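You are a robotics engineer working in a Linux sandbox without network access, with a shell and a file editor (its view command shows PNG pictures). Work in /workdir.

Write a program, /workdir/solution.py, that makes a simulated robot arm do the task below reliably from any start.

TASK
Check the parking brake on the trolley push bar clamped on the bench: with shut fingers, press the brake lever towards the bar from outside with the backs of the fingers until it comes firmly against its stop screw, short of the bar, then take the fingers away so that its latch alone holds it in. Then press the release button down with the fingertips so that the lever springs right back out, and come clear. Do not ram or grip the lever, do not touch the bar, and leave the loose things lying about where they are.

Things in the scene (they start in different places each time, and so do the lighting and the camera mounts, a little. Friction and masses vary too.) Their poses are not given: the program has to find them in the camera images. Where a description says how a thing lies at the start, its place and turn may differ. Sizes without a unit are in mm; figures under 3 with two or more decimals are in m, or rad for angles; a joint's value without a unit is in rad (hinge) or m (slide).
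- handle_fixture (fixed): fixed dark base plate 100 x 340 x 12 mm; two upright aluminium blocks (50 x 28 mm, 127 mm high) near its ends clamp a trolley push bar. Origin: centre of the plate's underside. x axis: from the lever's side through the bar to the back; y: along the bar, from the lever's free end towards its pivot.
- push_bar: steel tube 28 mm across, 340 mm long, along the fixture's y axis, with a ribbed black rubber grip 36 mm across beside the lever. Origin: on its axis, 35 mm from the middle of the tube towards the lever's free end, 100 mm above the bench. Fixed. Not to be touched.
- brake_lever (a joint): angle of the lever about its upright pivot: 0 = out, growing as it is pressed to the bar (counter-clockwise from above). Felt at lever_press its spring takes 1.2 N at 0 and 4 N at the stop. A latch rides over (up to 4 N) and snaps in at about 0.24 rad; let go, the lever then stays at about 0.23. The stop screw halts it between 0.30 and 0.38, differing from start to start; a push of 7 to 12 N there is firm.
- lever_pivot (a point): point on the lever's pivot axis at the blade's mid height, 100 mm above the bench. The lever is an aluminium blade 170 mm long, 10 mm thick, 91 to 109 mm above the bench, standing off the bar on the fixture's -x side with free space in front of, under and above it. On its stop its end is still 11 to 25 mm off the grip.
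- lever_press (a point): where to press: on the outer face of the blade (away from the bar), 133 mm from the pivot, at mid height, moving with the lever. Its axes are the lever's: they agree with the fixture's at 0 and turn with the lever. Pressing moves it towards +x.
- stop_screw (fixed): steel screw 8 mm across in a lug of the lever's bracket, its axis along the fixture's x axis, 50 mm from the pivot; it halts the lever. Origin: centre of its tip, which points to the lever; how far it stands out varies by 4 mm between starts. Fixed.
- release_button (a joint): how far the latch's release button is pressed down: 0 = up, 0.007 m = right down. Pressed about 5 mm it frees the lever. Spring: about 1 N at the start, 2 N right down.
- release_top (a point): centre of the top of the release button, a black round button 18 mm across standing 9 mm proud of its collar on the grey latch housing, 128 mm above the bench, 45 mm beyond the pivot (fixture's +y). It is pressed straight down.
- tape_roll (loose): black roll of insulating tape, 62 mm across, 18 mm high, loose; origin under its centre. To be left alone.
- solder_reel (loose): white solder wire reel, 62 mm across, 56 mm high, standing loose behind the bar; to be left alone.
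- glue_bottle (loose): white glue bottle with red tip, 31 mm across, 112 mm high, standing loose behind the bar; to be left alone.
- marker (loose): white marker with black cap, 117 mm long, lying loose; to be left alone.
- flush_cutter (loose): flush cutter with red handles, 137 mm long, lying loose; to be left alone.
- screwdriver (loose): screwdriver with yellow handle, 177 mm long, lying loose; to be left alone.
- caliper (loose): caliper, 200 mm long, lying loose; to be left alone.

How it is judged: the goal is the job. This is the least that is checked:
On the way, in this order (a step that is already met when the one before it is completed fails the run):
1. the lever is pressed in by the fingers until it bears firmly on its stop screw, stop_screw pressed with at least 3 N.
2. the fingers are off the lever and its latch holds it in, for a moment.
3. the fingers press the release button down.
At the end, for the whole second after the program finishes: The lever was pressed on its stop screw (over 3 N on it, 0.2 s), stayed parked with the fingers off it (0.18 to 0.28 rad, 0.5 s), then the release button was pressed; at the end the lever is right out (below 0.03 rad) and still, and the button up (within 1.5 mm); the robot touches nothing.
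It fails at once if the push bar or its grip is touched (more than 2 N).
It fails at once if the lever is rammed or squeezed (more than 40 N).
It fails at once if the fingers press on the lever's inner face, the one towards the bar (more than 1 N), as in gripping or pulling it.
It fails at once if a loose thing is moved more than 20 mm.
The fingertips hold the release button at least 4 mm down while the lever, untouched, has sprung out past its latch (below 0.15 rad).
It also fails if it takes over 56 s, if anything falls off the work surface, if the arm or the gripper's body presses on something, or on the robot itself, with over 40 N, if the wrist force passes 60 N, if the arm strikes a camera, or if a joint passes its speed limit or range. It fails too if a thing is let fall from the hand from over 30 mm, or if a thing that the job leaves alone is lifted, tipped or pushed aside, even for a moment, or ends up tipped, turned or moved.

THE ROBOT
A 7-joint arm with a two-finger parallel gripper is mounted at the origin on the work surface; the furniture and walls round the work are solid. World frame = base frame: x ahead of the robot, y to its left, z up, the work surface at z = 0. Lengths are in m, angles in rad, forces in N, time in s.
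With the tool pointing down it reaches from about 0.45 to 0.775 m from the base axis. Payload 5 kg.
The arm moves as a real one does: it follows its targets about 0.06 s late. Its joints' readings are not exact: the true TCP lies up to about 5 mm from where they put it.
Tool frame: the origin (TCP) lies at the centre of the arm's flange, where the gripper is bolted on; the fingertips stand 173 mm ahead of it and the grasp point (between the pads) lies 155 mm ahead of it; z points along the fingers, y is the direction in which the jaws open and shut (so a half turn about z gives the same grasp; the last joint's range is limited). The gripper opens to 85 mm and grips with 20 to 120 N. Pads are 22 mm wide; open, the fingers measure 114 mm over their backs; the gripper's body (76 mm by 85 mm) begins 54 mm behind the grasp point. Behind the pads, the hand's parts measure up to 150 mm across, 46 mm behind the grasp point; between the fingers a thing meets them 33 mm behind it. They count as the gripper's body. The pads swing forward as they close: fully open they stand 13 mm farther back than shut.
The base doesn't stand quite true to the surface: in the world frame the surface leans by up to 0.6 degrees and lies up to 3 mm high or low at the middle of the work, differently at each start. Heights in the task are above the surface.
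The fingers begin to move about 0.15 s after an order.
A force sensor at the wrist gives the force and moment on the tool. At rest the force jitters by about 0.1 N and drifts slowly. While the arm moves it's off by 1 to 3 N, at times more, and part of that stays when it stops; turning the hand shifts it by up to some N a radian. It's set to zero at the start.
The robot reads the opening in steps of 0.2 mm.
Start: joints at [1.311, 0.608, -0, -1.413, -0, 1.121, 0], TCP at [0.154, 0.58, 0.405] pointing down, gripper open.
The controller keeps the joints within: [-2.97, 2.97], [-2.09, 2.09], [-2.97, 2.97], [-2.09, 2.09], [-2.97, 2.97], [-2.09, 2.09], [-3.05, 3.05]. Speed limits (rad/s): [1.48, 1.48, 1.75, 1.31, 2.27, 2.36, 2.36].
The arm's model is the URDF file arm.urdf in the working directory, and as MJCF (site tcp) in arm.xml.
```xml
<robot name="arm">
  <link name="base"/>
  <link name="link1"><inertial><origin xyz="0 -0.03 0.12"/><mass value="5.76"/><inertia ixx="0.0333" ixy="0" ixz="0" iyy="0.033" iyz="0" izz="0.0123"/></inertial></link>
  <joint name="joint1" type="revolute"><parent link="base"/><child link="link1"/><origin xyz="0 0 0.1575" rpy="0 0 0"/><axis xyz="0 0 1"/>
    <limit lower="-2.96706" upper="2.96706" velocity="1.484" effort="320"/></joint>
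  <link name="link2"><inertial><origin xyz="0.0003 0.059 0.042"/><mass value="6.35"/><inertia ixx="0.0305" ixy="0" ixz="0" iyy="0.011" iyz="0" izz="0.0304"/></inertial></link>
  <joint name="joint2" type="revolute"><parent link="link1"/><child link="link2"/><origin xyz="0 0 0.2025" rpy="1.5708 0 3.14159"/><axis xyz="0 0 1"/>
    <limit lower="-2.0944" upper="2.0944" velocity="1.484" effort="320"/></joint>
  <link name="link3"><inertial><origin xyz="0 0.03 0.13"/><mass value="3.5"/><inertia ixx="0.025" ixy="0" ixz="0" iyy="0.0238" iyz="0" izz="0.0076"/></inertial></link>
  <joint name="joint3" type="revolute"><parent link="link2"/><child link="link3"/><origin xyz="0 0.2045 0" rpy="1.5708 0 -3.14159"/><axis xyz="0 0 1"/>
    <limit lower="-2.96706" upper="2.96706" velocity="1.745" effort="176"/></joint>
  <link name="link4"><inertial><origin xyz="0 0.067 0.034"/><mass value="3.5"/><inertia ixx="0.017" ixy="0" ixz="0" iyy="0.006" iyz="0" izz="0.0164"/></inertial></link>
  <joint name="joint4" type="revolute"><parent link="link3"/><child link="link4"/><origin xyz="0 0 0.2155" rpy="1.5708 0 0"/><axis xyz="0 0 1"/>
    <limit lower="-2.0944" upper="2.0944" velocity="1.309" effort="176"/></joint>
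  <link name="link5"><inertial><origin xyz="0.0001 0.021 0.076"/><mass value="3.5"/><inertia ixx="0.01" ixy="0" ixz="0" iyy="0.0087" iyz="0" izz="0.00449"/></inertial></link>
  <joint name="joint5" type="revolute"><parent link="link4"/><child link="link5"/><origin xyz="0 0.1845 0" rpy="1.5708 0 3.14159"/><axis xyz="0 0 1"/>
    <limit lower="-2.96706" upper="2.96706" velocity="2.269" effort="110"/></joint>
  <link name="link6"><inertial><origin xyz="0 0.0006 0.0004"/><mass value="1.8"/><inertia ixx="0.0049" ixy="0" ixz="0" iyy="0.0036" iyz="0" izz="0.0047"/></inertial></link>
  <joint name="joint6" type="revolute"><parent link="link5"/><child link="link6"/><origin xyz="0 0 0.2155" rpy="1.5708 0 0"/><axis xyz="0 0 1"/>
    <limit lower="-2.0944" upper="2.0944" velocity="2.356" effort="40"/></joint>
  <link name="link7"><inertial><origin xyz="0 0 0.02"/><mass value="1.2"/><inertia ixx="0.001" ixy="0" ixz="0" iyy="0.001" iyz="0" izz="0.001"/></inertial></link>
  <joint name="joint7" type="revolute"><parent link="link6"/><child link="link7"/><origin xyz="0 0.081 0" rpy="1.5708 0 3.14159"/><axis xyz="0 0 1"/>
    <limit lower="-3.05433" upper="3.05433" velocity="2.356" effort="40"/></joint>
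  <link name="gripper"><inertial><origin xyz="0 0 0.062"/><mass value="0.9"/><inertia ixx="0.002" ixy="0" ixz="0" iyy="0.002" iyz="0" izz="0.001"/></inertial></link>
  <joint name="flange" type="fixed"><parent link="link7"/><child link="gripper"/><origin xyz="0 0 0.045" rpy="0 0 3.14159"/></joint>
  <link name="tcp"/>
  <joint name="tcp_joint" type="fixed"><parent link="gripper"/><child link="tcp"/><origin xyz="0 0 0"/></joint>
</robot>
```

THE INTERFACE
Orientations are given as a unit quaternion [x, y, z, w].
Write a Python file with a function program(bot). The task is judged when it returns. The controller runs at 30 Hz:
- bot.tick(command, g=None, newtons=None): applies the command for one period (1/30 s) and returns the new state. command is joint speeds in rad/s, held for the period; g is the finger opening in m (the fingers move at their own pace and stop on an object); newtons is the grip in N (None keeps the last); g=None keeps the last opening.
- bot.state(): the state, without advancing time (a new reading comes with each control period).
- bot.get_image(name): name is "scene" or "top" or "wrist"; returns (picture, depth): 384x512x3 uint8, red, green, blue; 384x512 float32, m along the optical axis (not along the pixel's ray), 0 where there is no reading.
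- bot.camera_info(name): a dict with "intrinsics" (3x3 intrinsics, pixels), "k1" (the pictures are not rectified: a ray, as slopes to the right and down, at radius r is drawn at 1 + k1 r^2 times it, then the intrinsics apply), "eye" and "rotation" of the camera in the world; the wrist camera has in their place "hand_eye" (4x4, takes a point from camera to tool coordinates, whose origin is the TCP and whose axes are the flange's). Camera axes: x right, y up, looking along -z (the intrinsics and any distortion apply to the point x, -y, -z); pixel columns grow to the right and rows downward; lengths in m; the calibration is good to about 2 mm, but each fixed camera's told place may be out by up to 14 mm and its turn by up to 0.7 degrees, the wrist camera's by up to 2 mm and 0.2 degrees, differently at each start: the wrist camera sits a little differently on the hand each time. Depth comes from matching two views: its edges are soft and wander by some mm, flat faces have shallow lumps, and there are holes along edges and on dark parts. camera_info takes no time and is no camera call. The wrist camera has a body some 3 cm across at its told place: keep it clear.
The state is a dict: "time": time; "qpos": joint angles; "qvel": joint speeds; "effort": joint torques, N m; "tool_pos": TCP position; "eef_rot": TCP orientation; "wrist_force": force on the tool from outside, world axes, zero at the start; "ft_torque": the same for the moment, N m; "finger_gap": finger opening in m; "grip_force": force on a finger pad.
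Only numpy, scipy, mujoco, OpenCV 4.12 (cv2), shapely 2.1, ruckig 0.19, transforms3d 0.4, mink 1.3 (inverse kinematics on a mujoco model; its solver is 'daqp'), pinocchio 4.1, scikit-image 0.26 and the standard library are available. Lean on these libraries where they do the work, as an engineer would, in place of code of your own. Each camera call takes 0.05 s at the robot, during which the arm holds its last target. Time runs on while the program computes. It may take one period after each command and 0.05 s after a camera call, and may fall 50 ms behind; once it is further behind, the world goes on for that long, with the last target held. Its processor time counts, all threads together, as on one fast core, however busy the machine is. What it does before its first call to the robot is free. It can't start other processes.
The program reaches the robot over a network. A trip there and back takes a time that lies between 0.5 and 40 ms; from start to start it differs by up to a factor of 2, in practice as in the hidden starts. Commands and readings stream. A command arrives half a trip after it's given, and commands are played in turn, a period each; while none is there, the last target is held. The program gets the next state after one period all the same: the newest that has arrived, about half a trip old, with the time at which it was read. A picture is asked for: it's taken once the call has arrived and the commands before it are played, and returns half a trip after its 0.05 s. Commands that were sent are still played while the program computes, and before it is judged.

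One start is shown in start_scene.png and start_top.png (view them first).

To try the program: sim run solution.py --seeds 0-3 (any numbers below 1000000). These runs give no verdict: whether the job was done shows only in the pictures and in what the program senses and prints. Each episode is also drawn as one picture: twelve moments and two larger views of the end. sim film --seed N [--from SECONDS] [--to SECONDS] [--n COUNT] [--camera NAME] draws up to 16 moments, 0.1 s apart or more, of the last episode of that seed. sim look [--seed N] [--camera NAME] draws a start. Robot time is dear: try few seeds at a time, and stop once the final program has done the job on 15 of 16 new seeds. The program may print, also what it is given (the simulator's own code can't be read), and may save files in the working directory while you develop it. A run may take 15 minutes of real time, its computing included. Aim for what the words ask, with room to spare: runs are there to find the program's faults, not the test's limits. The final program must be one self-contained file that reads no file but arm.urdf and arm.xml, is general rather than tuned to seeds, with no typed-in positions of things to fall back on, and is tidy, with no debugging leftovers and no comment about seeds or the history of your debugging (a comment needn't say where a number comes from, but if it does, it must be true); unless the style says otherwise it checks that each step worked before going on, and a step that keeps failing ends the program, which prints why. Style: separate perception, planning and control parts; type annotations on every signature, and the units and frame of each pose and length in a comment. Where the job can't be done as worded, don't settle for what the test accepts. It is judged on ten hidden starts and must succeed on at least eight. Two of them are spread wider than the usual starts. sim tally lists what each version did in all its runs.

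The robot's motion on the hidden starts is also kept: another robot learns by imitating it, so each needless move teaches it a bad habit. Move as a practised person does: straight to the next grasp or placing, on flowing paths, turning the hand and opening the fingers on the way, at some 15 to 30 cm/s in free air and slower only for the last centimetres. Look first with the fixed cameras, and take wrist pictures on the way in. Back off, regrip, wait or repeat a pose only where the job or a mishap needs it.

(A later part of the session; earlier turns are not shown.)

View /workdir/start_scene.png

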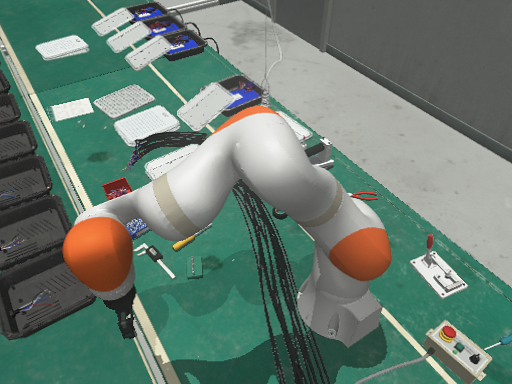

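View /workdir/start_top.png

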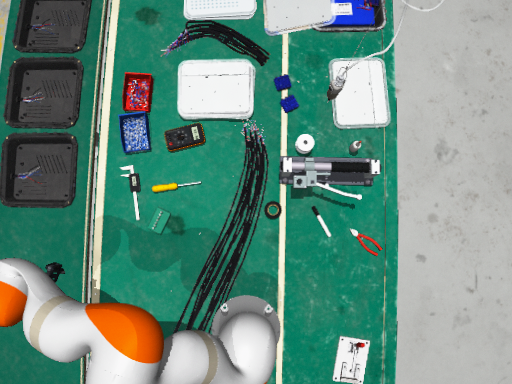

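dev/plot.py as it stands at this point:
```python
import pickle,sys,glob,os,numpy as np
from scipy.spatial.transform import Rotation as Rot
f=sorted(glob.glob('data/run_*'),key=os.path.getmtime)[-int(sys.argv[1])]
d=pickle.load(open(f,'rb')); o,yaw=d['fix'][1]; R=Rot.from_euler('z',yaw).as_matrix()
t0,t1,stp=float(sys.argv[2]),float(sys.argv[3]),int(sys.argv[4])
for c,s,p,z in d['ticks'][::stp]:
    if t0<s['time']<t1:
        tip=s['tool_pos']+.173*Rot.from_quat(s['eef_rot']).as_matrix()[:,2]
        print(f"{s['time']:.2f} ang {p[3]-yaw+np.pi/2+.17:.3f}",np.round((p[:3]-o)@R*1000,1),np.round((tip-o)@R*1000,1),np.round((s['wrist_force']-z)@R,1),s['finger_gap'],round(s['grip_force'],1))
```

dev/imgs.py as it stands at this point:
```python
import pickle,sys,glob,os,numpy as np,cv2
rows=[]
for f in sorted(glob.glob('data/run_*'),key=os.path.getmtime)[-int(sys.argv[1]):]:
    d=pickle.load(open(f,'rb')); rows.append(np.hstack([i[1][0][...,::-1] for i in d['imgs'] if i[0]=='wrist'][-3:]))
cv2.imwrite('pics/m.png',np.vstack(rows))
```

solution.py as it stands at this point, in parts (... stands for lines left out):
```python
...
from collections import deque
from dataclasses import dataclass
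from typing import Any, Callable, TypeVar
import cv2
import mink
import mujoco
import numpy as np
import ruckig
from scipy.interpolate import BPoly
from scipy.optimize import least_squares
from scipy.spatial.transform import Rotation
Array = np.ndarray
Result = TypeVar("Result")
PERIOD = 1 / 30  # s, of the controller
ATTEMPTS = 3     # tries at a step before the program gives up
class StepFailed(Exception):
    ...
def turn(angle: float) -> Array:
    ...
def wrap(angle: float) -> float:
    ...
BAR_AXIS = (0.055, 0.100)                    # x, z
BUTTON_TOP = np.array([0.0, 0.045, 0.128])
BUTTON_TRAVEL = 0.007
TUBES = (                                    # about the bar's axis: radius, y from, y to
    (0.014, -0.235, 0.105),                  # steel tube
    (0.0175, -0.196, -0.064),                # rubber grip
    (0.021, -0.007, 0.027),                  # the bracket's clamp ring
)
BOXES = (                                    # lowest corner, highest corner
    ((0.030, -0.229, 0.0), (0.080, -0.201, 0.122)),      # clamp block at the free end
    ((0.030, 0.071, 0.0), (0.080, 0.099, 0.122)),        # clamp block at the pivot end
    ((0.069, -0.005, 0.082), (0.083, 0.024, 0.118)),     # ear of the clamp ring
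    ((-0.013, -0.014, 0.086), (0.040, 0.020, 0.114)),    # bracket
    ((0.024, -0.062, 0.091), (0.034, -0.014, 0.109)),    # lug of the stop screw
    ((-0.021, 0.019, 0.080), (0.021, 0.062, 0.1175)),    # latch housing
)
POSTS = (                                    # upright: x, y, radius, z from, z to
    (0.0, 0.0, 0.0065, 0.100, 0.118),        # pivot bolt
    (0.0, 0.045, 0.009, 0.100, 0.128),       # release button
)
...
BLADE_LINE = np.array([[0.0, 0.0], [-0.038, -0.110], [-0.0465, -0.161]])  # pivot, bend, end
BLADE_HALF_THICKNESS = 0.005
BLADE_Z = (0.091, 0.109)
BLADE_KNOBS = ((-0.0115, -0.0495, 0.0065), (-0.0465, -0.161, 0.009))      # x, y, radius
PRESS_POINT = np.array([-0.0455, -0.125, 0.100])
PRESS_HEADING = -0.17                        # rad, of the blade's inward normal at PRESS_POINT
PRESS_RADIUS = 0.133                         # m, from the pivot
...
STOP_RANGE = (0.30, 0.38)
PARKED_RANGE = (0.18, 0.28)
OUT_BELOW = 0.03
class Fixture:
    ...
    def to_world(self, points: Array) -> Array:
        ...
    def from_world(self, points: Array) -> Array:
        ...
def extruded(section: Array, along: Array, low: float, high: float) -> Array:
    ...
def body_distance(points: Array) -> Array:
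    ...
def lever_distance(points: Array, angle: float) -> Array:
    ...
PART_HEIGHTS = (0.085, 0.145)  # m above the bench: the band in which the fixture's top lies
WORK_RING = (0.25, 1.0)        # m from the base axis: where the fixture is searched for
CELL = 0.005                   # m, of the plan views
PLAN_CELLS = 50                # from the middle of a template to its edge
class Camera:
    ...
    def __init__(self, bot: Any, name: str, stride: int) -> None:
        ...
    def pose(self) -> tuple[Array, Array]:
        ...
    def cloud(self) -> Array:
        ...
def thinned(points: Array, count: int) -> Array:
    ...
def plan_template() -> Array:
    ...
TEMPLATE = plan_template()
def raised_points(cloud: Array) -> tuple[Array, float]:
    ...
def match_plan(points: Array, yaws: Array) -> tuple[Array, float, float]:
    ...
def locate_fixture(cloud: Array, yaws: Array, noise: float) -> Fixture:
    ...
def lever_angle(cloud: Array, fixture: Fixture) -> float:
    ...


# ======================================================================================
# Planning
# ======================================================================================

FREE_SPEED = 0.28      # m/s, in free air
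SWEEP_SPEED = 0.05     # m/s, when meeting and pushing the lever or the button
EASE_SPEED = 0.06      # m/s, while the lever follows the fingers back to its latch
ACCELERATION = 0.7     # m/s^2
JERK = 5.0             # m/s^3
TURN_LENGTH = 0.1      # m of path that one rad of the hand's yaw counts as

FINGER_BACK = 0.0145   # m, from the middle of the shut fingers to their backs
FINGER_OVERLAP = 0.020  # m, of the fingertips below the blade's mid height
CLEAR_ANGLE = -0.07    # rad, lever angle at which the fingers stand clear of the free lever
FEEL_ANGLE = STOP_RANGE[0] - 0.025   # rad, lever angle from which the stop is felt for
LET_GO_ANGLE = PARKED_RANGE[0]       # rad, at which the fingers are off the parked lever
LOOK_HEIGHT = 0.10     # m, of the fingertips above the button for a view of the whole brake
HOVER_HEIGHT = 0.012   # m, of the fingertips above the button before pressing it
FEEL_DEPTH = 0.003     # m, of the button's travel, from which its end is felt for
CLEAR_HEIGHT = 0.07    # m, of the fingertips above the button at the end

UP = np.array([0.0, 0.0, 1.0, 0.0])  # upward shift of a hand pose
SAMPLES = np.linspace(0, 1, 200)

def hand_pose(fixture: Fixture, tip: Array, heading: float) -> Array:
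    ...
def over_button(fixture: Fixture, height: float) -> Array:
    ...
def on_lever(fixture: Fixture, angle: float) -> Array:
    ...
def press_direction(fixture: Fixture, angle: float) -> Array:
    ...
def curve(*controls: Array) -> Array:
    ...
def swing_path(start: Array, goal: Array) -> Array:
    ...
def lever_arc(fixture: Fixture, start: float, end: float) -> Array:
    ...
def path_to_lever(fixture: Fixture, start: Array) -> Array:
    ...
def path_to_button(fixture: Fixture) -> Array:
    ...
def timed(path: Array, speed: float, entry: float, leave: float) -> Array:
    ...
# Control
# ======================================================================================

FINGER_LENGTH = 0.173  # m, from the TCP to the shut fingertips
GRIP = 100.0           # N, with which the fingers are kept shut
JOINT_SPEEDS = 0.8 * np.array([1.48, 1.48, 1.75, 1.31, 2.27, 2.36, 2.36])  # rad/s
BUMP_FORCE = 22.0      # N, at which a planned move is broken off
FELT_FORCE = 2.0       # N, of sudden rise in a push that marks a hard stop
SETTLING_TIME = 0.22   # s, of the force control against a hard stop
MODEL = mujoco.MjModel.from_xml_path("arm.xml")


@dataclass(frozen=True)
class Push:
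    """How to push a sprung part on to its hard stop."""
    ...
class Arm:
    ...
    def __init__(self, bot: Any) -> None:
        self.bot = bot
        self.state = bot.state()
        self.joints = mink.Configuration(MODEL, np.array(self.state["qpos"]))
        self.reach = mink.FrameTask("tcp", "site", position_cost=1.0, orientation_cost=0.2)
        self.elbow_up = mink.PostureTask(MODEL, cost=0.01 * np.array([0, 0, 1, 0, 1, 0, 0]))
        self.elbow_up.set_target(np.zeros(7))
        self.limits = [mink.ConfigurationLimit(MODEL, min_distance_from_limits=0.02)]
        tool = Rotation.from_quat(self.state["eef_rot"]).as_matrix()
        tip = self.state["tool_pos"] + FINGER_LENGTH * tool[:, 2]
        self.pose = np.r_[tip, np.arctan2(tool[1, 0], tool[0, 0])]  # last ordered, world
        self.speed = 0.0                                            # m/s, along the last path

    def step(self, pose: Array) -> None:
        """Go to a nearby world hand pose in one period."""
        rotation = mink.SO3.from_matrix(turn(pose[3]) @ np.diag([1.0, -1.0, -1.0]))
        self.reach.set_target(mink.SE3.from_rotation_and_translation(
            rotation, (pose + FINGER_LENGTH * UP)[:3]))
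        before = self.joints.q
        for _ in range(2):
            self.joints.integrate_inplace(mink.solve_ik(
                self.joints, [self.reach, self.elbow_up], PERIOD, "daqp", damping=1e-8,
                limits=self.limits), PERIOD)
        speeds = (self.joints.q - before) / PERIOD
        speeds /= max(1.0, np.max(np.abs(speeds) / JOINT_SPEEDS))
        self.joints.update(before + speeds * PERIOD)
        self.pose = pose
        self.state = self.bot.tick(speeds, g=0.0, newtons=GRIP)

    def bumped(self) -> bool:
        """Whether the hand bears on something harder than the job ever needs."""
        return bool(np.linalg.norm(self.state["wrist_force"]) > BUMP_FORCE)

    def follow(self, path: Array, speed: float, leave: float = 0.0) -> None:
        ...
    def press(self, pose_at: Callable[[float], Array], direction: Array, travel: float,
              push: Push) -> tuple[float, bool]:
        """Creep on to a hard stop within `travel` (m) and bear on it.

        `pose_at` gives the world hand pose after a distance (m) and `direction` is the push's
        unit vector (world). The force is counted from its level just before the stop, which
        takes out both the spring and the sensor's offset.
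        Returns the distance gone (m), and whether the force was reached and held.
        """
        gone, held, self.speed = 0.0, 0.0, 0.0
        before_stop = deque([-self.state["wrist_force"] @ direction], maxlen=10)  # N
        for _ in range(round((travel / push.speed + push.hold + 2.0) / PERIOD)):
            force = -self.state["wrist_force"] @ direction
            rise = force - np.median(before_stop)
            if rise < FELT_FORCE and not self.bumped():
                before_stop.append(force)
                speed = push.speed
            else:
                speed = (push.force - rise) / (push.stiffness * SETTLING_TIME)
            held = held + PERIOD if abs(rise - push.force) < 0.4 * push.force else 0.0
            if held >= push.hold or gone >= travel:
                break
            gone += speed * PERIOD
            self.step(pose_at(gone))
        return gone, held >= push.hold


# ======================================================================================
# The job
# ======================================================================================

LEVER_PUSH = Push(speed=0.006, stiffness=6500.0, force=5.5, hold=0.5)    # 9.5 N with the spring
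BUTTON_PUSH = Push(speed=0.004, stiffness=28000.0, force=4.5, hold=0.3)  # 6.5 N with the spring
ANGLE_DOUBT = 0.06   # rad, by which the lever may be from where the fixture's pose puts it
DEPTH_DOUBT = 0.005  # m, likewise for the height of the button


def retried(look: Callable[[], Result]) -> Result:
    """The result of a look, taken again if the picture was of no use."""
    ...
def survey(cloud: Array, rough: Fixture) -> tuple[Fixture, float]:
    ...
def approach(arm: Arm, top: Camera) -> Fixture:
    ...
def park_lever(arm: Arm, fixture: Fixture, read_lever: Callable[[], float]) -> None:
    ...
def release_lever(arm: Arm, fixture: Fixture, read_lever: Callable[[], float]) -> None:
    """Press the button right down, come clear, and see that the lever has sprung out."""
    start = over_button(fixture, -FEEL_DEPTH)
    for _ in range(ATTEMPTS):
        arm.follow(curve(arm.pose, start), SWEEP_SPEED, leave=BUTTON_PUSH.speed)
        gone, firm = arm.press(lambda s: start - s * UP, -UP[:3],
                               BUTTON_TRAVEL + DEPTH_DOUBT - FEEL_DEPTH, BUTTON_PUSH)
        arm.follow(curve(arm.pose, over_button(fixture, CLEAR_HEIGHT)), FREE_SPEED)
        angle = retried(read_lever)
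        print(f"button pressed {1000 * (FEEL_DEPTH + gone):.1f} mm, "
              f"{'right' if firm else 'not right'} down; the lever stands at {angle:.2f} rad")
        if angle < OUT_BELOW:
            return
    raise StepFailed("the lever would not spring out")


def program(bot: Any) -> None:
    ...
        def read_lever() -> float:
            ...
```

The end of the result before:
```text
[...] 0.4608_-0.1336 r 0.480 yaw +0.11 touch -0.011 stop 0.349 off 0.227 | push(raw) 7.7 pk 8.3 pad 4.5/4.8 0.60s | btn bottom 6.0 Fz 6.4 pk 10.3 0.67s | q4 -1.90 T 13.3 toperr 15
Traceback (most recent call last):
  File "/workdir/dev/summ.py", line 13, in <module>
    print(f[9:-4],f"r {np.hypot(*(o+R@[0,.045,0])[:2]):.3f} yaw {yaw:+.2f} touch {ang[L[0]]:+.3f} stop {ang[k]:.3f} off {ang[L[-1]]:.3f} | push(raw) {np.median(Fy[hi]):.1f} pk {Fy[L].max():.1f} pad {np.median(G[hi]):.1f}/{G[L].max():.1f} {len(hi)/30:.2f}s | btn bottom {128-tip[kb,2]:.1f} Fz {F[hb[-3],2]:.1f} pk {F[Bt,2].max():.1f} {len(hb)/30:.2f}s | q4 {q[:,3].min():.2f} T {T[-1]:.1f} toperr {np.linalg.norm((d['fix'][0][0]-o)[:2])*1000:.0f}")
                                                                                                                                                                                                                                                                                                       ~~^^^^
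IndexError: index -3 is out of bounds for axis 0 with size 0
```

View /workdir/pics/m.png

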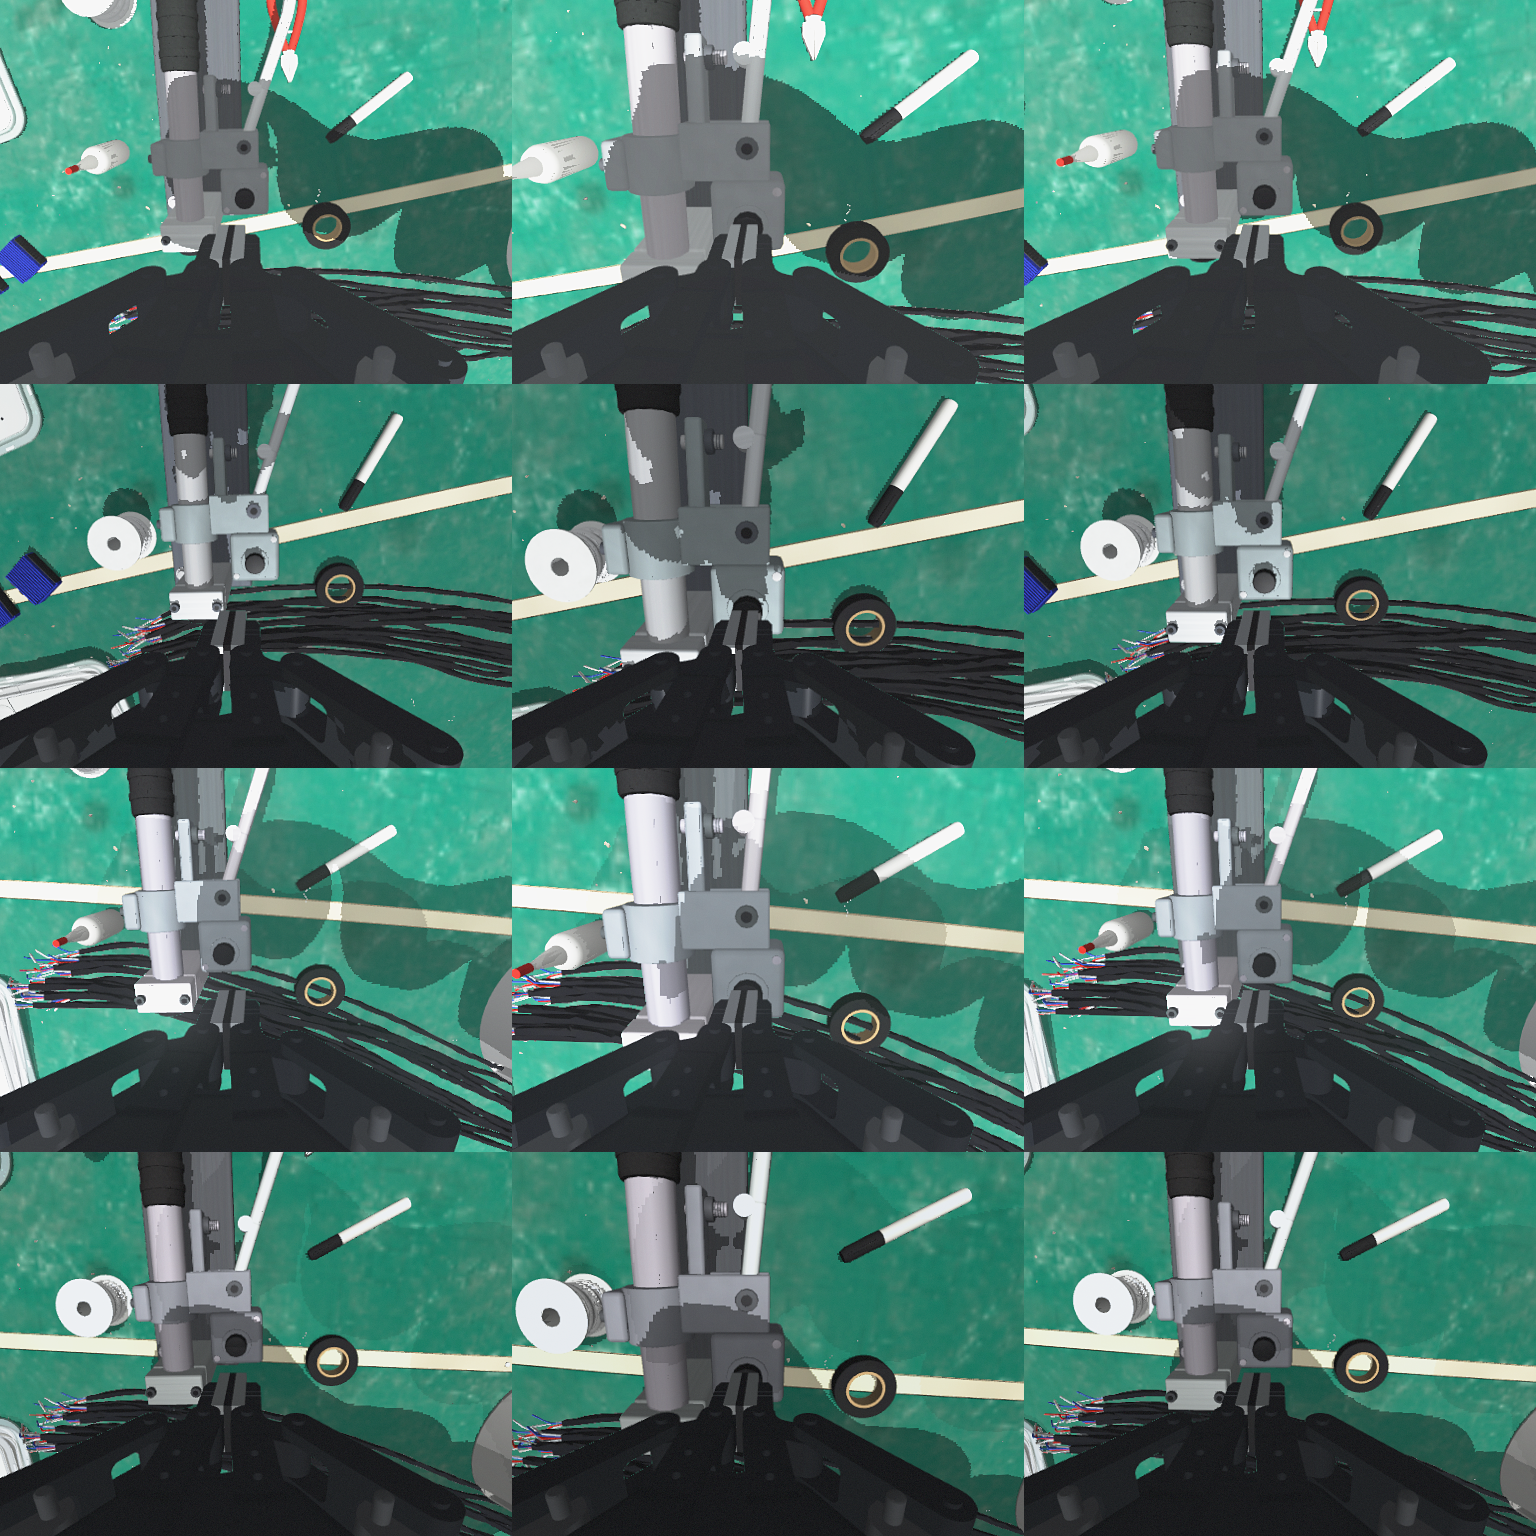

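```bash
cd /workdir; python dev/plot.py 1 9.6 13.0 1; python dev/plot.py 2 5.9 8.6 1 | cut -c1-200
```

```text
9.63 ang 0.170 [ -0.   45.  140.3] [ -0.   45.1 141.9] [ 0.9 -0.2 -0.7] 0.0 0.0
9.67 ang 0.170 [ -0.  45. 140.] [-1.000e-01  4.520e+01  1.408e+02] [ 0.8 -0.8 -0.6] 0.0 0.0
9.70 ang 0.170 [  0.  45. 140.] [-1.000e-01  4.520e+01  1.402e+02] [ 0.8 -0.7 -0.4] 0.0 0.0
9.79 ang 0.170 [  0.  45. 140.] [ -0.   45.  139.9] [ 0.8 -0.8  0. ] 0.0 0.0
9.82 ang 0.170 [  0.   45.  139.8] [ -0.  45. 140.] [ 0.5 -0.7  0.3] 0.0 0.0
9.86 ang 0.170 [  0.   45.  139.2] [  0.   45.  139.9] [ 0.7 -0.7  0.6] 0.0 0.0
9.89 ang 0.170 [  0.   45.  138.2] [  0.   45.  139.6] [ 0.3 -0.4  0.9] 0.0 0.0
9.93 ang 0.170 [  0.   45.  136.8] [1.00e-01 4.50e+01 1.39e+02] [ 0.7 -0.5  1. ] 0.0 0.0
9.96 ang 0.170 [  0.   45.  135.2] [1.000e-01 4.500e+01 1.379e+02] [ 0.2 -0.5  0.4] 0.0 0.0
9.99 ang 0.170 [  0.   45.  133.6] [1.000e-01 4.500e+01 1.365e+02] [ 0.6 -0.9  0.4] 0.0 0.0
10.03 ang 0.170 [  0.  45. 132.] [1.00e-01 4.50e+01 1.35e+02] [ 0.1 -0.8  0.5] 0.0 0.0
10.06 ang 0.170 [  0.   45.  130.4] [  0.   45.  133.3] [ 0.6 -1.3  0.5] 0.0 0.0
10.09 ang 0.170 [  0.   45.  128.7] [  0.   45.  131.7] [ 0.4 -0.7  0.4] 0.0 0.0
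10.12 ang 0.170 [  0.   45.  127.3] [  0.   45.  130.1] [ 0.8 -0.6  0.2] 0.0 0.0
10.16 ang 0.170 [  0.   45.  126.2] [  0.   45.  128.5] [ 0.5 -0.7 -0. ] 0.0 0.0
10.19 ang 0.170 [  0.   45.  125.5] [  0.   45.  127.2] [ 0.7 -0.5  1.3] 0.0 0.8
10.22 ang 0.170 [  0.   45.  125.2] [ -0.   45.  126.1] [ 0.7 -0.9 -1. ] 0.0 0.0
10.26 ang 0.170 [  0.  45. 125.] [-1.000e-01  4.500e+01  1.255e+02] [ 0.4 -1.2 -0.8] 0.0 0.0
10.29 ang 0.170 [  0.   45.  124.9] [-1.000e-01  4.500e+01  1.251e+02] [ 0.1 -0.7  0.8] 0.0 0.7
10.32 ang 0.170 [  0.   45.  124.7] [ -0.   45.  124.9] [ 0.3 -0.5  1.4] 0.0 0.7
10.36 ang 0.170 [  0.   45.  124.7] [ -0.   45.  124.8] [ 0.1 -0.5  1.3] 0.0 0.7
10.39 ang 0.170 [  0.   45.  124.7] [ -0.   45.  124.7] [ 0.1 -0.6  1.4] 0.0 0.7
10.43 ang 0.170 [  0.   45.  124.7] [ -0.   45.  124.7] [ 0.1 -0.4  1.4] 0.0 0.7
10.46 ang 0.170 [  0.   45.  124.7] [ -0.   45.  124.7] [-0.1 -0.5  1.5] 0.0 0.7
10.49 ang 0.170 [  0.   45.  124.7] [ -0.   45.  124.7] [-0.1 -0.3  1.5] 0.0 0.7
10.53 ang 0.170 [  0.   45.  124.7] [ -0.   45.  124.7] [-0.1 -0.4  1.6] 0.0 0.7
10.56 ang 0.170 [  0.   45.  124.6] [ -0.   45.  124.7] [-0.  -0.5  1.5] 0.0 0.7
10.59 ang 0.170 [  0.   45.  124.6] [ -0.   45.  124.7] [-0.1 -0.4  1.5] 0.0 0.7
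10.62 ang 0.170 [  0.   45.  124.6] [ -0.   45.  124.7] [ 0.  -0.3  1.4] 0.0 0.7
10.66 ang 0.170 [  0.   45.  124.6] [ -0.   45.  124.7] [-0.  -0.5  1.4] 0.0 0.7
10.69 ang 0.170 [  0.   45.  124.6] [ -0.   45.  124.6] [-0.1 -0.3  1.4] 0.0 0.7
10.72 ang 0.170 [  0.   45.  124.6] [ -0.   45.  124.6] [ 0.  -0.4  1.5] 0.0 0.7
10.76 ang 0.170 [  0.   45.  124.6] [ -0.   45.  124.6] [ 0.  -0.4  1.6] 0.0 0.7
10.79 ang 0.170 [  0.   45.  124.6] [ -0.   45.  124.6] [ 0.  -0.4  1.5] 0.0 0.7
10.82 ang 0.170 [  0.   45.  124.6] [ -0.   45.  124.6] [-0.  -0.4  1.5] 0.0 0.7
10.86 ang 0.170 [  0.   45.  124.5] [ -0.   45.  124.6] [-0.  -0.3  1.5] 0.0 0.7
10.89 ang 0.170 [  0.   45.  124.5] [ -0.   45.  124.6] [-0.1 -0.4  1.5] 0.0 0.7
10.93 ang 0.170 [  0.   45.  124.5] [ -0.   45.  124.6] [-0.2 -0.4  1.5] 0.0 0.7
10.96 ang 0.170 [  0.   45.  124.5] [ -0.   45.  124.5] [-0.  -0.4  1.6] 0.0 0.7
10.99 ang 0.170 [  0.   45.  124.5] [ -0.   45.  124.5] [-0.  -0.5  1.6] 0.0 0.7
11.03 ang 0.170 [  0.   45.  124.5] [ -0.   45.  124.5] [-0.1 -0.3  1.6] 0.0 0.7
11.06 ang 0.170 [  0.   45.  124.5] [ -0.   45.  124.5] [-0.  -0.5  1.6] 0.0 0.7
11.09 ang 0.170 [  0.   45.  124.5] [ -0.   45.  124.5] [-0.  -0.4  1.6] 0.0 0.7
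11.12 ang 0.170 [  0.   45.  124.4] [ -0.   45.  124.5] [-0.  -0.4  1.5] 0.0 0.7
11.16 ang 0.170 [  0.   45.  124.4] [ -0.   45.  124.5] [ 0.  -0.4  1.5] 0.0 0.7
11.19 ang 0.170 [  0.   45.  124.4] [ -0.   45.  124.5] [ 0.  -0.4  1.6] 0.0 0.7
11.22 ang 0.170 [  0.   45.  124.4] [ -0.   45.  124.5] [ 0.  -0.5  1.5] 0.0 0.7
11.26 ang 0.170 [  0.   45.  124.4] [ -0.   45.  124.4] [-0.  -0.4  1.6] 0.0 0.7
11.29 ang 0.170 [  0.   45.  124.4] [ -0.   45.  124.4] [-0.1 -0.3  1.6] 0.0 0.7
11.32 ang 0.170 [  0.   45.  124.4] [ -0.   45.  124.4] [ 0.  -0.4  1.6] 0.0 0.7
11.36 ang 0.170 [  0.   45.  124.4] [ -0.   45.  124.4] [ 0.  -0.4  1.4] 0.0 0.7
11.39 ang 0.170 [  0.   45.  124.4] [ -0.   45.  124.4] [ 0.  -0.4  1.5] 0.0 0.7
11.43 ang 0.170 [  0.   45.  124.3] [ -0.   45.  124.4] [-0.  -0.4  1.6] 0.0 0.7
11.46 ang 0.170 [  0.   45.  124.3] [ -0.   45.  124.4] [-0.  -0.4  1.5] 0.0 0.7
11.49 ang 0.170 [  0.   45.  124.3] [ -0.   45.  124.4] [-0.  -0.3  1.5] 0.0 0.7
11.53 ang 0.170 [  0.   45.  124.3] [ -0.   45.  124.3] [-0.1 -0.4  1.4] 0.0 0.7
11.56 ang 0.170 [  0.   45.  124.3] [ -0.   45.  124.3] [ 0.  -0.3  1.5] 0.0 0.7
11.59 ang 0.170 [  0.   45.  124.3] [ -0.   45.  124.3] [ 0.1 -0.3  1.6] 0.0 0.7
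11.62 ang 0.170 [  0.   45.  124.3] [ -0.   45.  124.3] [ 0.  -0.4  1.5] 0.0 0.7
11.66 ang 0.170 [  0.   45.  124.3] [ -0.   45.  124.3] [-0.  -0.4  1.6] 0.0 0.7
11.69 ang 0.170 [  0.   45.  124.2] [ -0.   45.  124.3] [-0.1 -0.4  1.8] 0.0 0.7
11.72 ang 0.170 [  0.   45.  124.2] [ -0.   45.  124.3] [-0.  -0.3  1.6] 0.0 0.7
11.76 ang 0.170 [  0.   45.  124.2] [ -0.   45.  124.3] [-0.1 -0.3  1.5] 0.0 0.8
11.79 ang 0.170 [  0.   45.  124.2] [ -0.   45.  124.2] [-0.2 -0.3  1.6] 0.0 0.8
11.82 ang 0.170 [  0.   45.  124.2] [ -0.   45.  124.2] [-0.1 -0.3  1.6] 0.0 0.8
11.86 ang 0.170 [  0.   45.  124.2] [ -0.   45.  124.2] [-0.2 -0.4  1.5] 0.0 0.8
11.89 ang 0.170 [  0.   45.  124.2] [ -0.   45.  124.2] [-0.1 -0.4  1.6] 0.0 0.8
11.93 ang 0.170 [  0.   45.  124.2] [ -0.   45.  124.2] [ 0.  -0.3  1.5] 0.0 0.8
11.96 ang 0.170 [  0.   45.  124.2] [ -0.   45.  124.2] [-0.1 -0.3  1.5] 0.0 0.8
11.99 ang 0.170 [  0.   45.  124.1] [ -0.   45.  124.2] [-0.1 -0.3  1.6] 0.0 0.8
12.03 ang 0.170 [  0.   45.  124.1] [ -0.   45.  124.2] [-0.1 -0.3  1.6] 0.0 0.8
12.06 ang 0.170 [  0.   45.  124.1] [ -0.   45.  124.2] [-0.1 -0.2  1.6] 0.0 0.8
12.09 ang 0.170 [  0.   45.  124.1] [ -0.   45.  124.1] [-0.  -0.3  1.5] 0.0 0.8
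12.12 ang 0.170 [  0.   45.  124.1] [ -0.   45.  124.1] [-0.  -0.3  1.6] 0.0 0.8
12.16 ang 0.170 [  0.   45.  124.1] [ -0.   45.  124.1] [-0.1 -0.4  1.6] 0.0 0.8
12.19 ang 0.170 [  0.   45.  124.1] [ -0.   45.  124.1] [ 0.  -0.3  1.6] 0.0 0.8
12.22 ang 0.170 [  0.   45.  124.1] [ -0.   45.  124.1] [ 0.  -0.3  1.7] 0.0 0.8
12.26 ang 0.170 [  0.  45. 124.] [ -0.   45.  124.1] [-0.1 -0.3  1.6] 0.0 0.8
12.29 ang 0.170 [  0.  45. 124.] [ -0.   45.  124.1] [-0.2 -0.3  1.6] 0.0 0.8
12.32 ang 0.170 [  0.  45. 124.] [ -0.   45.  124.1] [-0.2 -0.3  1.6] 0.0 0.8
12.36 ang 0.170 [  0.  45. 124.] [ -0.   45.  124.1] [-0.1 -0.3  1.5] 0.0 0.8
12.39 ang 0.170 [  0.  45. 124.] [ -0.  45. 124.] [-0.  -0.4  1.6] 0.0 0.8
12.43 ang 0.170 [  0.  45. 124.] [ -0.  45. 124.] [-0.  -0.3  1.5] 0.0 0.8
12.46 ang 0.170 [  0.  45. 124.] [ -0.  45. 124.] [-0.1 -0.3  1.5] 0.0 0.8
12.49 ang 0.170 [  0.  45. 124.] [ -0.  45. 124.] [-0.1 -0.3  1.6] 0.0 0.8
12.53 ang 0.170 [  0.  45. 124.] [ -0.  45. 124.] [-0.1 -0.4  1.5] 0.0 0.8
12.56 ang 0.170 [  0.   45.  123.9] [ -0.  45. 124.] [-0.2 -0.3  1.5] 0.0 0.8
12.59 ang 0.170 [  0.   45.  123.9] [ -0.  45. 124.] [-0.1 -0.4  1.5] 0.0 0.8
12.62 ang 0.170 [  0.   45.  123.9] [ -0.  45. 124.] [-0.1 -0.4  1.6] 0.0 0.8
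12.66 ang 0.170 [  0.   45.  123.9] [ -0.   45.  123.9] [-0.1 -0.4  1.6] 0.0 0.8
12.69 ang 0.170 [  0.   45.  123.9] [ -0.   45.  123.9] [-0.1 -0.3  1.5] 0.0 0.8
12.72 ang 0.170 [  0.   45.  123.9] [ -0.   45.  123.9] [-0.1 -0.4  1.7] 0.0 0.8
12.76 ang 0.170 [  0.   45.  123.9] [ -0.   45.  123.9] [-0.1 -0.3  1.6] 0.0 0.8
12.79 ang 0.170 [  0.   45.  123.9] [ -0.   45.  123.9] [-0.2 -0.4  1.6] 0.0 0.8
12.82 ang 0.170 [  0.   45.  123.8] [ -0.   45.  123.9] [-0.2 -0.3  1.6] 0.0 0.8
12.86 ang 0.170 [  0.   45.  123.8] [ -0.   45.  123.9] [-0.2 -0.4  1.6] 0.0 0.8
12.89 ang 0.170 [  0.   45.  123.8] [ -0.   45.  123.9] [-0.1 -0.3  1.6] 0.0 0.8
12.93 ang 0.170 [  0.   45.  123.8] [ -0.   45.  123.9] [-0.1 -0.3  1.7] 0.0 0.8
12.96 ang 0.170 [  0.   45.  123.8] [ -0.   45.  123.8] [-0.1 -0.4  1.6] 0.0 0.8
12.99 ang 0.170 [  0.   45.  123.8] [ -0.   45.  123.8] [-0.3 -0.3  1.6] 0.0 0.8
5.92 ang 0.160 [ -39.5 -130.5   80. ] [ -42.4 -129.5   79.9] [-1.9  1.6 -0. ] -0.0 1.2
5.95 ang 0.170 [ -38.2 -130.9   80. ] [ -41.1 -129.9   79.9] [-1.9  1.6 -0.2] -0.0 1.2
5.98 ang 0.180 [ -36.9 -131.3   80. ] [ -39.8 -130.3   79.9] [-1.4  1.5 -0. ] -0.0 1.2
6.02 ang 0.190 [ -35.6 -131.6   80. ] [ -38.5 -130.7   79.9] [-1.3  2.   0.4] -0.0 1.3
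6.05 ang 0.200 [ -34.3 -132.    80. ] [ -37.2 -131.1   79.9] [-1.   2.2 -0.4] -0.0 1.2
6.08 ang 0.210 [ -33.  -132.3   80. ] [ -35.9 -131.5   79.9] [-1.7  2.   0.2] -0.0 1.2
6.12 ang 0.220 [ -31.7 -132.6   80. ] [ -34.6 -131.8   79.9] [-1.8  2.  -0.5] -0.0 1.2
6.15 ang 0.230 [ -30.3 -132.9   80. ] [ -33.3 -132.2   79.9] [-0.7  1.8 -1. ] -0.0 0.9
6.18 ang 0.240 [ -29.  -133.2   80. ] [ -31.9 -132.5   79.9] [-2.2  2.2 -0.2] -0.0 1.4
6.22 ang 0.249 [ -27.7 -133.5   80. ] [ -30.7 -132.8   79.9] [-1.5  2.3  0.1] -0.0 1.5
6.25 ang 0.259 [ -26.4 -133.8   80. ] [ -29.4 -133.1   79.9] [-2.4  2.3  0.2] -0.0 1.5
6.28 ang 0.266 [ -25.4 -134.    80. ] [ -28.1 -133.3   79.9] [-3.   1.9 -0. ] -0.0 1.5
6.32 ang 0.271 [ -24.8 -134.1   80. ] [ -26.9 -133.6   79.9] [-2.5  1.6  0.1] -0.0 1.5
6.35 ang 0.274 [ -24.5 -134.1   80. ] [ -25.9 -133.8   79.9] [-2.6  1.4 -0.2] -0.0 1.5
6.38 ang 0.275 [ -24.3 -134.2   80. ] [ -25.2 -133.9   79.9] [-1.5  1.4 -0.1] -0.0 1.5
6.42 ang 0.277 [ -24.1 -134.2   80. ] [ -24.8 -134.    79.9] [-1.8  1.6 -0.1] -0.0 1.5
6.45 ang 0.278 [ -23.9 -134.3   80. ] [ -24.5 -134.    79.9] [-2.3  1.9 -0.2] -0.0 1.5
6.48 ang 0.280 [ -23.7 -134.3   80. ] [ -24.4 -134.1   79.9] [-2.5  2.1 -0. ] -0.0 1.5
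6.52 ang 0.281 [ -23.5 -134.3   80. ] [ -24.2 -134.1   79.9] [-2.2  2.2  0.1] -0.0 1.5
6.55 ang 0.283 [ -23.3 -134.4   80. ] [ -24.  -134.1   79.9] [-2.1  2.1  0.1] -0.0 1.5
6.58 ang 0.284 [ -23.1 -134.4   80. ] [ -23.8 -134.2   79.9] [-2.5  2.3 -0.1] -0.0 1.5
6.62 ang 0.286 [ -22.9 -134.4   80. ] [ -23.6 -134.2   79.9] [-2.4  2.2 -0. ] -0.0 1.5
6.65 ang 0.287 [ -22.7 -134.5   80. ] [ -23.4 -134.3   79.9] [-2.3  1.8  0. ] -0.0 1.5
6.68 ang 0.289 [ -22.4 -134.5   80. ] [ -23.2 -134.3   79.9] [-2.4  1.9 -0.1] -0.0 1.5
6.72 ang 0.290 [ -22.2 -134.5   80. ] [ -23.  -134.3   79.9] [-2.2  2.  -0.3] -0.0 1.5
6.75 ang 0.292 [ -22.  -134.6   80. ] [ -22.8 -134.3   79.9] [-2.3  2.  -0.1] -0.0 1.5
6.78 ang 0.293 [ -21.8 -134.6   80. ] [ -22.6 -134.4   79.9] [-2.2  2.  -0.4] -0.0 1.5
6.82 ang 0.295 [ -21.6 -134.6   80. ] [ -22.4 -134.4   79.9] [-2.1  2.3 -0.4] -0.0 1.5
6.85 ang 0.296 [ -21.4 -134.7   80. ] [ -22.2 -134.4   79.9] [-2.2  2.2 -0.1] -0.0 1.6
6.88 ang 0.298 [ -21.2 -134.7   80. ] [ -22.  -134.5   79.9] [-2.   2.2 -0.2] -0.0 1.6
6.92 ang 0.299 [ -21.  -134.7   80. ] [ -21.8 -134.5   79.9] [-2.1  2.1 -0.1] -0.0 1.6
6.95 ang 0.301 [ -20.8 -134.8   80. ] [ -21.6 -134.5   79.9] [-2.   2.1  0.1] -0.0 1.6
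6.98 ang 0.302 [ -20.6 -134.8   80. ] [ -21.4 -134.6   79.9] [-1.7  1.8 -0.3] -0.0 1.6
7.02 ang 0.304 [ -20.4 -134.8   80. ] [ -21.2 -134.6   79.9] [-2.1  1.9 -0.2] -0.0 1.6
7.05 ang 0.305 [ -20.2 -134.8   80. ] [ -21.  -134.6   79.9] [-2.4  2.1 -0.1] -0.0 1.6
7.08 ang 0.307 [ -20.  -134.9   80. ] [ -20.8 -134.7   79.9] [-2.4  2.  -0.4] -0.0 1.6
7.12 ang 0.308 [ -19.8 -134.9   80. ] [ -20.6 -134.7   79.9] [-2.3  1.9 -0.4] -0.0 1.6
7.15 ang 0.310 [ -19.6 -134.9   80. ] [ -20.4 -134.7   79.9] [-2.3  1.7 -0.3] -0.0 1.6
7.18 ang 0.311 [ -19.4 -135.    80. ] [ -20.2 -134.7   79.9] [-2.1  1.9 -0.2] -0.0 1.6
7.22 ang 0.313 [ -19.2 -135.    80. ] [ -20.  -134.8   79.9] [-2.3  1.8 -0.3] -0.0 1.6
7.25 ang 0.314 [ -19. -135.   80.] [ -19.8 -134.8   79.9] [-2.3  2.1 -0.3] -0.0 1.6
7.28 ang 0.316 [ -18.8 -135.1   80. ] [ -19.5 -134.8   79.9] [-2.   2.  -0.1] -0.0 1.6
7.32 ang 0.317 [ -18.6 -135.1   80. ] [ -19.3 -134.9   79.9] [-2.   1.9  0.1] -0.0 1.6
7.35 ang 0.319 [ -18.4 -135.1   80. ] [ -19.2 -134.9   79.9] [-2.2  2.1 -0.2] -0.0 1.6
7.38 ang 0.320 [ -18.2 -135.1   80. ] [ -19.  -134.9   79.9] [-2.4  2.1 -0.3] -0.0 1.6
7.42 ang 0.322 [ -18.  -135.2   80. ] [ -18.7 -135.    79.9] [-2.4  2.3 -0.4] -0.0 1.6
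7.45 ang 0.323 [ -17.8 -135.2   80. ] [ -18.5 -135.    79.9] [-2.7  2.2 -0.4] -0.0 1.6
7.48 ang 0.325 [ -17.6 -135.2   80. ] [ -18.3 -135.    79.9] [-2.8  2.  -0.2] -0.0 1.6
7.52 ang 0.326 [ -17.4 -135.2   80. ] [ -18.1 -135.    79.9] [-3.   2.  -0.4] -0.0 1.7
7.55 ang 0.328 [ -17.2 -135.3   80. ] [ -17.9 -135.1   79.9] [-2.6  2.1 -0.2] -0.0 1.7
7.58 ang 0.329 [ -17.  -135.3   80. ] [ -17.7 -135.1   79.9] [-2.9  2.1 -0.5] -0.0 1.7
7.62 ang 0.331 [ -16.8 -135.3   80. ] [ -17.5 -135.1   79.9] [-2.7  2.1 -0.3] -0.0 1.7
7.65 ang 0.332 [ -16.6 -135.3   80. ] [ -17.3 -135.1   79.9] [-2.7  2.5 -0.5] -0.0 1.7
7.68 ang 0.334 [ -16.4 -135.4   80. ] [ -17.1 -135.2   79.9] [-2.6  2.  -0.5] -0.0 1.7
7.72 ang 0.335 [ -16.2 -135.4   80. ] [ -16.9 -135.2   79.9] [-2.7  2.  -0.4] -0.0 1.7
7.75 ang 0.337 [ -16.  -135.4   80. ] [ -16.7 -135.2   79.9] [-2.6  2.1 -0.6] -0.0 1.7
7.78 ang 0.338 [ -15.7 -135.4   80. ] [ -16.5 -135.2   79.9] [-2.5  2.  -0.5] -0.0 1.7
7.82 ang 0.340 [ -15.5 -135.5   80. ] [ -16.3 -135.3   79.9] [-2.3  1.9 -0.7] -0.0 1.7
7.85 ang 0.341 [ -15.3 -135.5   80. ] [ -16.1 -135.3   79.9] [-2.3  2.1 -0.5] -0.0 1.7
7.88 ang 0.343 [ -15.1 -135.5   80. ] [ -15.9 -135.3   79.9] [-1.7  2.1 -0.4] -0.0 1.7
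7.92 ang 0.344 [ -14.9 -135.5   80. ] [ -15.7 -135.3   79.9] [-2.4  2.6 -0.5] -0.0 1.7
7.95 ang 0.346 [ -14.7 -135.6   80. ] [ -15.5 -135.4   79.9] [-2.6  2.8 -0.5] -0.0 1.7
7.98 ang 0.347 [ -14.5 -135.6   80. ] [ -15.3 -135.4   79.9] [-4.3  2.4 -0.3] -0.0 2.6
8.02 ang 0.349 [ -14.3 -135.6   80. ] [ -15.2 -135.4   79.9] [-6.   2.1  0.7] -0.0 3.4
8.05 ang 0.349 [ -14.3 -135.6   80. ] [ -15.1 -135.4   79.8] [-7.3  2.1  1.5] -0.0 4.1
8.08 ang 0.349 [ -14.3 -135.6   80. ] [ -15.1 -135.4   79.8] [-8.4  2.   1.8] -0.0 4.7
8.12 ang 0.349 [ -14.3 -135.6   80. ] [ -15.1 -135.4   79.8] [-8.8  2.2  2.3] -0.0 4.8
8.15 ang 0.349 [ -14.3 -135.6   80. ] [ -15.1 -135.4   79.8] [-8.8  2.3  2.5] -0.0 4.8
8.18 ang 0.349 [ -14.3 -135.6   80. ] [ -15.1 -135.4   79.8] [-8.6  2.3  2.3] -0.0 4.7
8.22 ang 0.349 [ -14.3 -135.6   80. ] [ -15.1 -135.4   79.8] [-8.5  2.5  2.3] -0.0 4.6
8.25 ang 0.349 [ -14.3 -135.6   80. ] [ -15.1 -135.5   79.8] [-8.3  2.3  2.2] -0.0 4.6
8.28 ang 0.349 [ -14.3 -135.6   80. ] [ -15.1 -135.5   79.8] [-8.3  2.3  2.2] -0.0 4.5
8.32 ang 0.349 [ -14.3 -135.6   80. ] [ -15.1 -135.5   79.8] [-8.1  2.4  1.8] -0.0 4.5
8.35 ang 0.349 [ -14.3 -135.6   80. ] [ -15.1 -135.5   79.8] [-8.2  2.2  1.9] -0.0 4.5
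8.38 ang 0.349 [ -14.3 -135.6   80. ] [ -15.1 -135.5   79.8] [-8.   2.1  1.9] -0.0 4.5
8.42 ang 0.349 [ -14.3 -135.6   80. ] [ -15.1 -135.5   79.8] [-8.2  2.2  2. ] -0.0 4.5
8.45 ang 0.349 [ -14.3 -135.6   80. ] [ -15.1 -135.5   79.8] [-8.1  2.2  2. ] -0.0 4.5
8.48 ang 0.349 [ -14.3 -135.6   80. ] [ -15.1 -135.5   79.8] [-8.3  2.1  2. ] -0.0 4.5
8.52 ang 0.349 [ -14.3 -135.6   80. ] [ -15.1 -135.5   79.8] [-8.2  2.2  2. ] -0.0 4.5
8.55 ang 0.349 [ -14.3 -135.6   80. ] [ -15.1 -135.5   79.8] [-8.1  2.1  2. ] -0.0 4.5
8.58 ang 0.347 [ -14.5 -135.6   80. ] [ -15.1 -135.5   79.8] [-8.1  2.1  2. ] -0.0 4.5
```

```bash
cd /workdir; python - <<'E'
s=open('solution.py').read()
def rep(a,b):
    global s
    assert s.count(a)==1,a
    s=s.replace(a,b)
rep("FELT_FORCE = 2.0       # N, of sudden rise in a push that marks a hard stop\n","FORCE_WINDOW = 15      # readings over which the level of a force is taken\n")
rep("""        self.speed = 0.0                                            # m/s, along the last path
""","""        self.speed = 0.0                                            # m/s, along the last path
        self.forces = deque([self.state["wrist_force"]], FORCE_WINDOW)  # N, world, newest last
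""")
rep("""g=0.0, newtons=GRIP)
""","""g=0.0, newtons=GRIP)
        self.forces.append(self.state["wrist_force"])
""")
rep('np.linalg.norm(self.state["wrist_force"])','np.linalg.norm(self.forces[-1])')
a=s.index("        before_stop = deque("); b=s.index("            gone += speed * PERIOD")
s=s[:a]+'''        before_stop = deque(-np.array(self.forces) @ direction, FORCE_WINDOW)  # N
        for _ in range(round((travel / push.speed + push.hold + 2.0) / PERIOD)):
            force = -self.forces[-1] @ direction
            share = (force - np.median(before_stop)) / push.force
            held = held + PERIOD if 0.7 < share < 1.3 else 0.0
            if held >= push.hold or gone >= travel:
                break
            if share < 0.7:
                before_stop.append(force)
            if self.bumped():
                speed = -push.speed
            elif share < 0.4:
                speed = push.speed
            else:
                speed = (1 - share) * push.force / (push.stiffness * SETTLING_TIME)
'''+s[b:]
rep("force=4.5, hold=0.3)  # 6.5 N","force=6.0, hold=0.3)  # 8 N")
rep("when meeting and pushing the lever or the button","when meeting and pushing the lever\nBUTTON_SPEED = 0.03    # m/s, when meeting the button")
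rep("curve(arm.pose, start), SWEEP_SPEED","curve(arm.pose, start), BUTTON_SPEED")
rep("HOVER_HEIGHT = 0.012","HOVER_HEIGHT = 0.010")
open('solution.py','w').write(s)
E
cat > dev/margins.py <<'E'
import sys,glob,os; sys.path.insert(0,'.')
import pickle,numpy as np,cv2
import solution as S
class B:
    def __init__(s,img,info,st=None): s.i,s.f,s.s=img,info,st
    def camera_info(s,n): return s.f
    def get_image(s,n): return s.i
    def state(s): return s.s
ls=S.least_squares; last={}
def ls2(*a,**k):
    r=ls(*a,**k); last['a']=(round(np.mean(np.abs(r.fun)<2*k['f_scale']),2),len(r.fun),r.nfev); return r
S.least_squares=ls2
for f in sorted(glob.glob('data/run_*'),key=os.path.getmtime)[-int(sys.argv[1]):]:
    d=pickle.load(open(f,'rb'))
    cl=[S.Camera(B(*i[1:]),i[0],1 if i[0]=='top' else 2).cloud() for i in d['imgs']]
    Y=np.radians(np.arange(-180,180,6)); P=S.raised_points(cl[0])[0]
    m=S.match_plan(P,Y); other=S.match_plan(P,Y[np.abs(S.wrap(Y-m[1]))>.5])[2]
    r=S.locate_fixture(cl[0],Y,.004); a=last['a']
    fx,rest=S.survey(cl[1],r); m2=S.match_plan(S.raised_points(cl[1])[0],[fx.yaw])[2]
    bt=[]
    for c in (cl[1],cl[-1]):
        p=fx.from_world(c); p=p[np.hypot(p[:,0],p[:,1]-.045)<.006]; bt.append((len(p),round(float(np.median(p[:,2]))*1000,1)))
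    print(f'top {m[2]:.2f} vs {other:.2f}',*a,f'| wrist {m2:.2f}',*last['a'],f'rest {rest:.3f}',[round(S.lever_angle(c,fx),3) for c in cl[2:]],bt)
E
python dev/margins.py 5
cat > dev/kin.py <<'E'
import sys; sys.path.insert(0,'.')
import numpy as np, mujoco, solution as S
from scipy.spatial.transform import Rotation as Rot
class K:
    def __init__(s): s.d=mujoco.MjData(S.MODEL); s.d.qpos[:]=[1.311,.608,0,-1.413,0,1.121,0]; s.v=0; s.Q=[]; s.err=0; s.tilt=0
    def state(s):
        mujoco.mj_kinematics(S.MODEL,s.d); st=s.d.site('tcp')
        return dict(qpos=s.d.qpos.copy(),tool_pos=st.xpos.copy(),eef_rot=Rot.from_matrix(st.xmat.reshape(3,3)).as_quat(),wrist_force=np.zeros(3))
    def tick(s,c,g=None,newtons=None):
        s.d.qpos+=c/30; s.v=max(s.v,np.max(np.abs(c)/S.JOINT_SPEEDS*.8)); s.Q.append(s.d.qpos.copy()); st=s.state(); z=Rot.from_quat(st['eef_rot']).as_matrix()[:,2]
        s.err=max(s.err,np.linalg.norm(st['tool_pos']+.173*z-s.arm.pose[:3])); s.tilt=max(s.tilt,np.hypot(*z[:2])); return st
for x,y in [(.40,-.12),(.42,-.10),(.42,-.3),(.6,-.05),(.6,-.32)]:
  for yaw in (-.6,0,.6):
    k=K(); a=k.arm=S.Arm(k); f=S.Fixture(np.array([x,y,0]),yaw)
    a.follow(S.swing_path(a.pose,S.over_button(f,.1)),.28); a.follow(S.path_to_lever(f,a.pose),.28,.05); a.follow(S.lever_arc(f,-.07,.38),.05); a.follow(S.lever_arc(f,.38,.18),.06,.06); a.follow(S.path_to_button(f),.28); a.follow(S.curve(a.pose,S.over_button(f,-.008)),.03)
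    Q=np.array(k.Q); print(x,y,yaw,f'r {np.hypot(*f.to_world(S.BUTTON_TOP)[:2]):.3f} err {k.err*1000:.1f}mm tilt {k.tilt:.3f} v {k.v:.2f} q4 {Q[:,3].min():.2f} q7 {Q[:,6].max():.2f} q3 {np.abs(Q[:,2]).max():.2f}')
E
python dev/kin.py
```

```text
top 0.66 vs 0.34 0.98 925 9 | wrist 0.62 0.97 1167 6 rest -0.010 [0.22, -0.01] [(661, 295.5), (89, 129.3)]
top 0.75 vs 0.40 0.99 996 6 | wrist 0.67 0.98 1050 6 rest -0.005 [0.22, -0.005] [(36, 128.3), (114, 236.3)]
top 0.72 vs 0.34 0.99 937 7 | wrist 0.66 0.98 1005 6 rest -0.005 [0.22, -0.01] [(79, 246.1), (107, 235.4)]
top 0.74 vs 0.39 0.99 1016 8 | wrist 0.64 0.97 1196 6 rest -0.010 [0.225, -0.005] [(68, 129.0), (104, 234.1)]
top 0.70 vs 0.32 0.99 950 6 | wrist 0.65 0.98 1215 5 rest -0.010 [0.22, -0.01] [(101, 251.5), (110, 234.7)]
0.4 -0.12 -0.6 r 0.433 err 35.6mm tilt 0.207 v 0.43 q4 -2.07 q7 1.98 q3 0.00
0.4 -0.12 0 r 0.407 err 7.5mm tilt 0.048 v 0.47 q4 -2.07 q7 1.39 q3 0.00
0.4 -0.12 0.6 r 0.384 err 10.3mm tilt 0.065 v 0.41 q4 -2.07 q7 0.75 q3 0.00
0.42 -0.1 -0.6 r 0.450 err 32.2mm tilt 0.192 v 0.48 q4 -2.07 q7 2.03 q3 0.00
0.42 -0.1 0 r 0.424 err 5.3mm tilt 0.034 v 0.45 q4 -2.07 q7 1.44 q3 0.00
0.42 -0.1 0.6 r 0.400 err 4.7mm tilt 0.030 v 0.40 q4 -2.07 q7 0.81 q3 0.00
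0.42 -0.3 -0.6 r 0.517 err 0.0mm tilt 0.000 v 0.37 q4 -1.96 q7 1.64 q3 0.00
0.42 -0.3 0 r 0.491 err 0.0mm tilt 0.000 v 0.36 q4 -1.85 q7 1.03 q3 0.00
0.42 -0.3 0.6 r 0.474 err 0.0mm tilt 0.000 v 0.55 q4 -1.90 q7 0.42 q3 0.00
0.6 -0.05 -0.6 r 0.626 err 0.0mm tilt 0.000 v 0.63 q4 -1.88 q7 2.21 q3 0.00
0.6 -0.05 0 r 0.600 err 0.0mm tilt 0.000 v 0.33 q4 -1.68 q7 1.56 q3 0.00
0.6 -0.05 0.6 r 0.575 err 0.0mm tilt 0.000 v 0.33 q4 -1.58 q7 0.95 q3 0.00
0.6 -0.32 -0.6 r 0.686 err 0.0mm tilt 0.000 v 0.52 q4 -1.50 q7 1.75 q3 0.00
0.6 -0.32 0 r 0.660 err 0.0mm tilt 0.000 v 0.30 q4 -1.41 q7 1.14 q3 0.00
0.6 -0.32 0.6 r 0.640 err 0.1mm tilt 0.000 v 0.80 q4 -1.41 q7 0.57 q3 0.00
```

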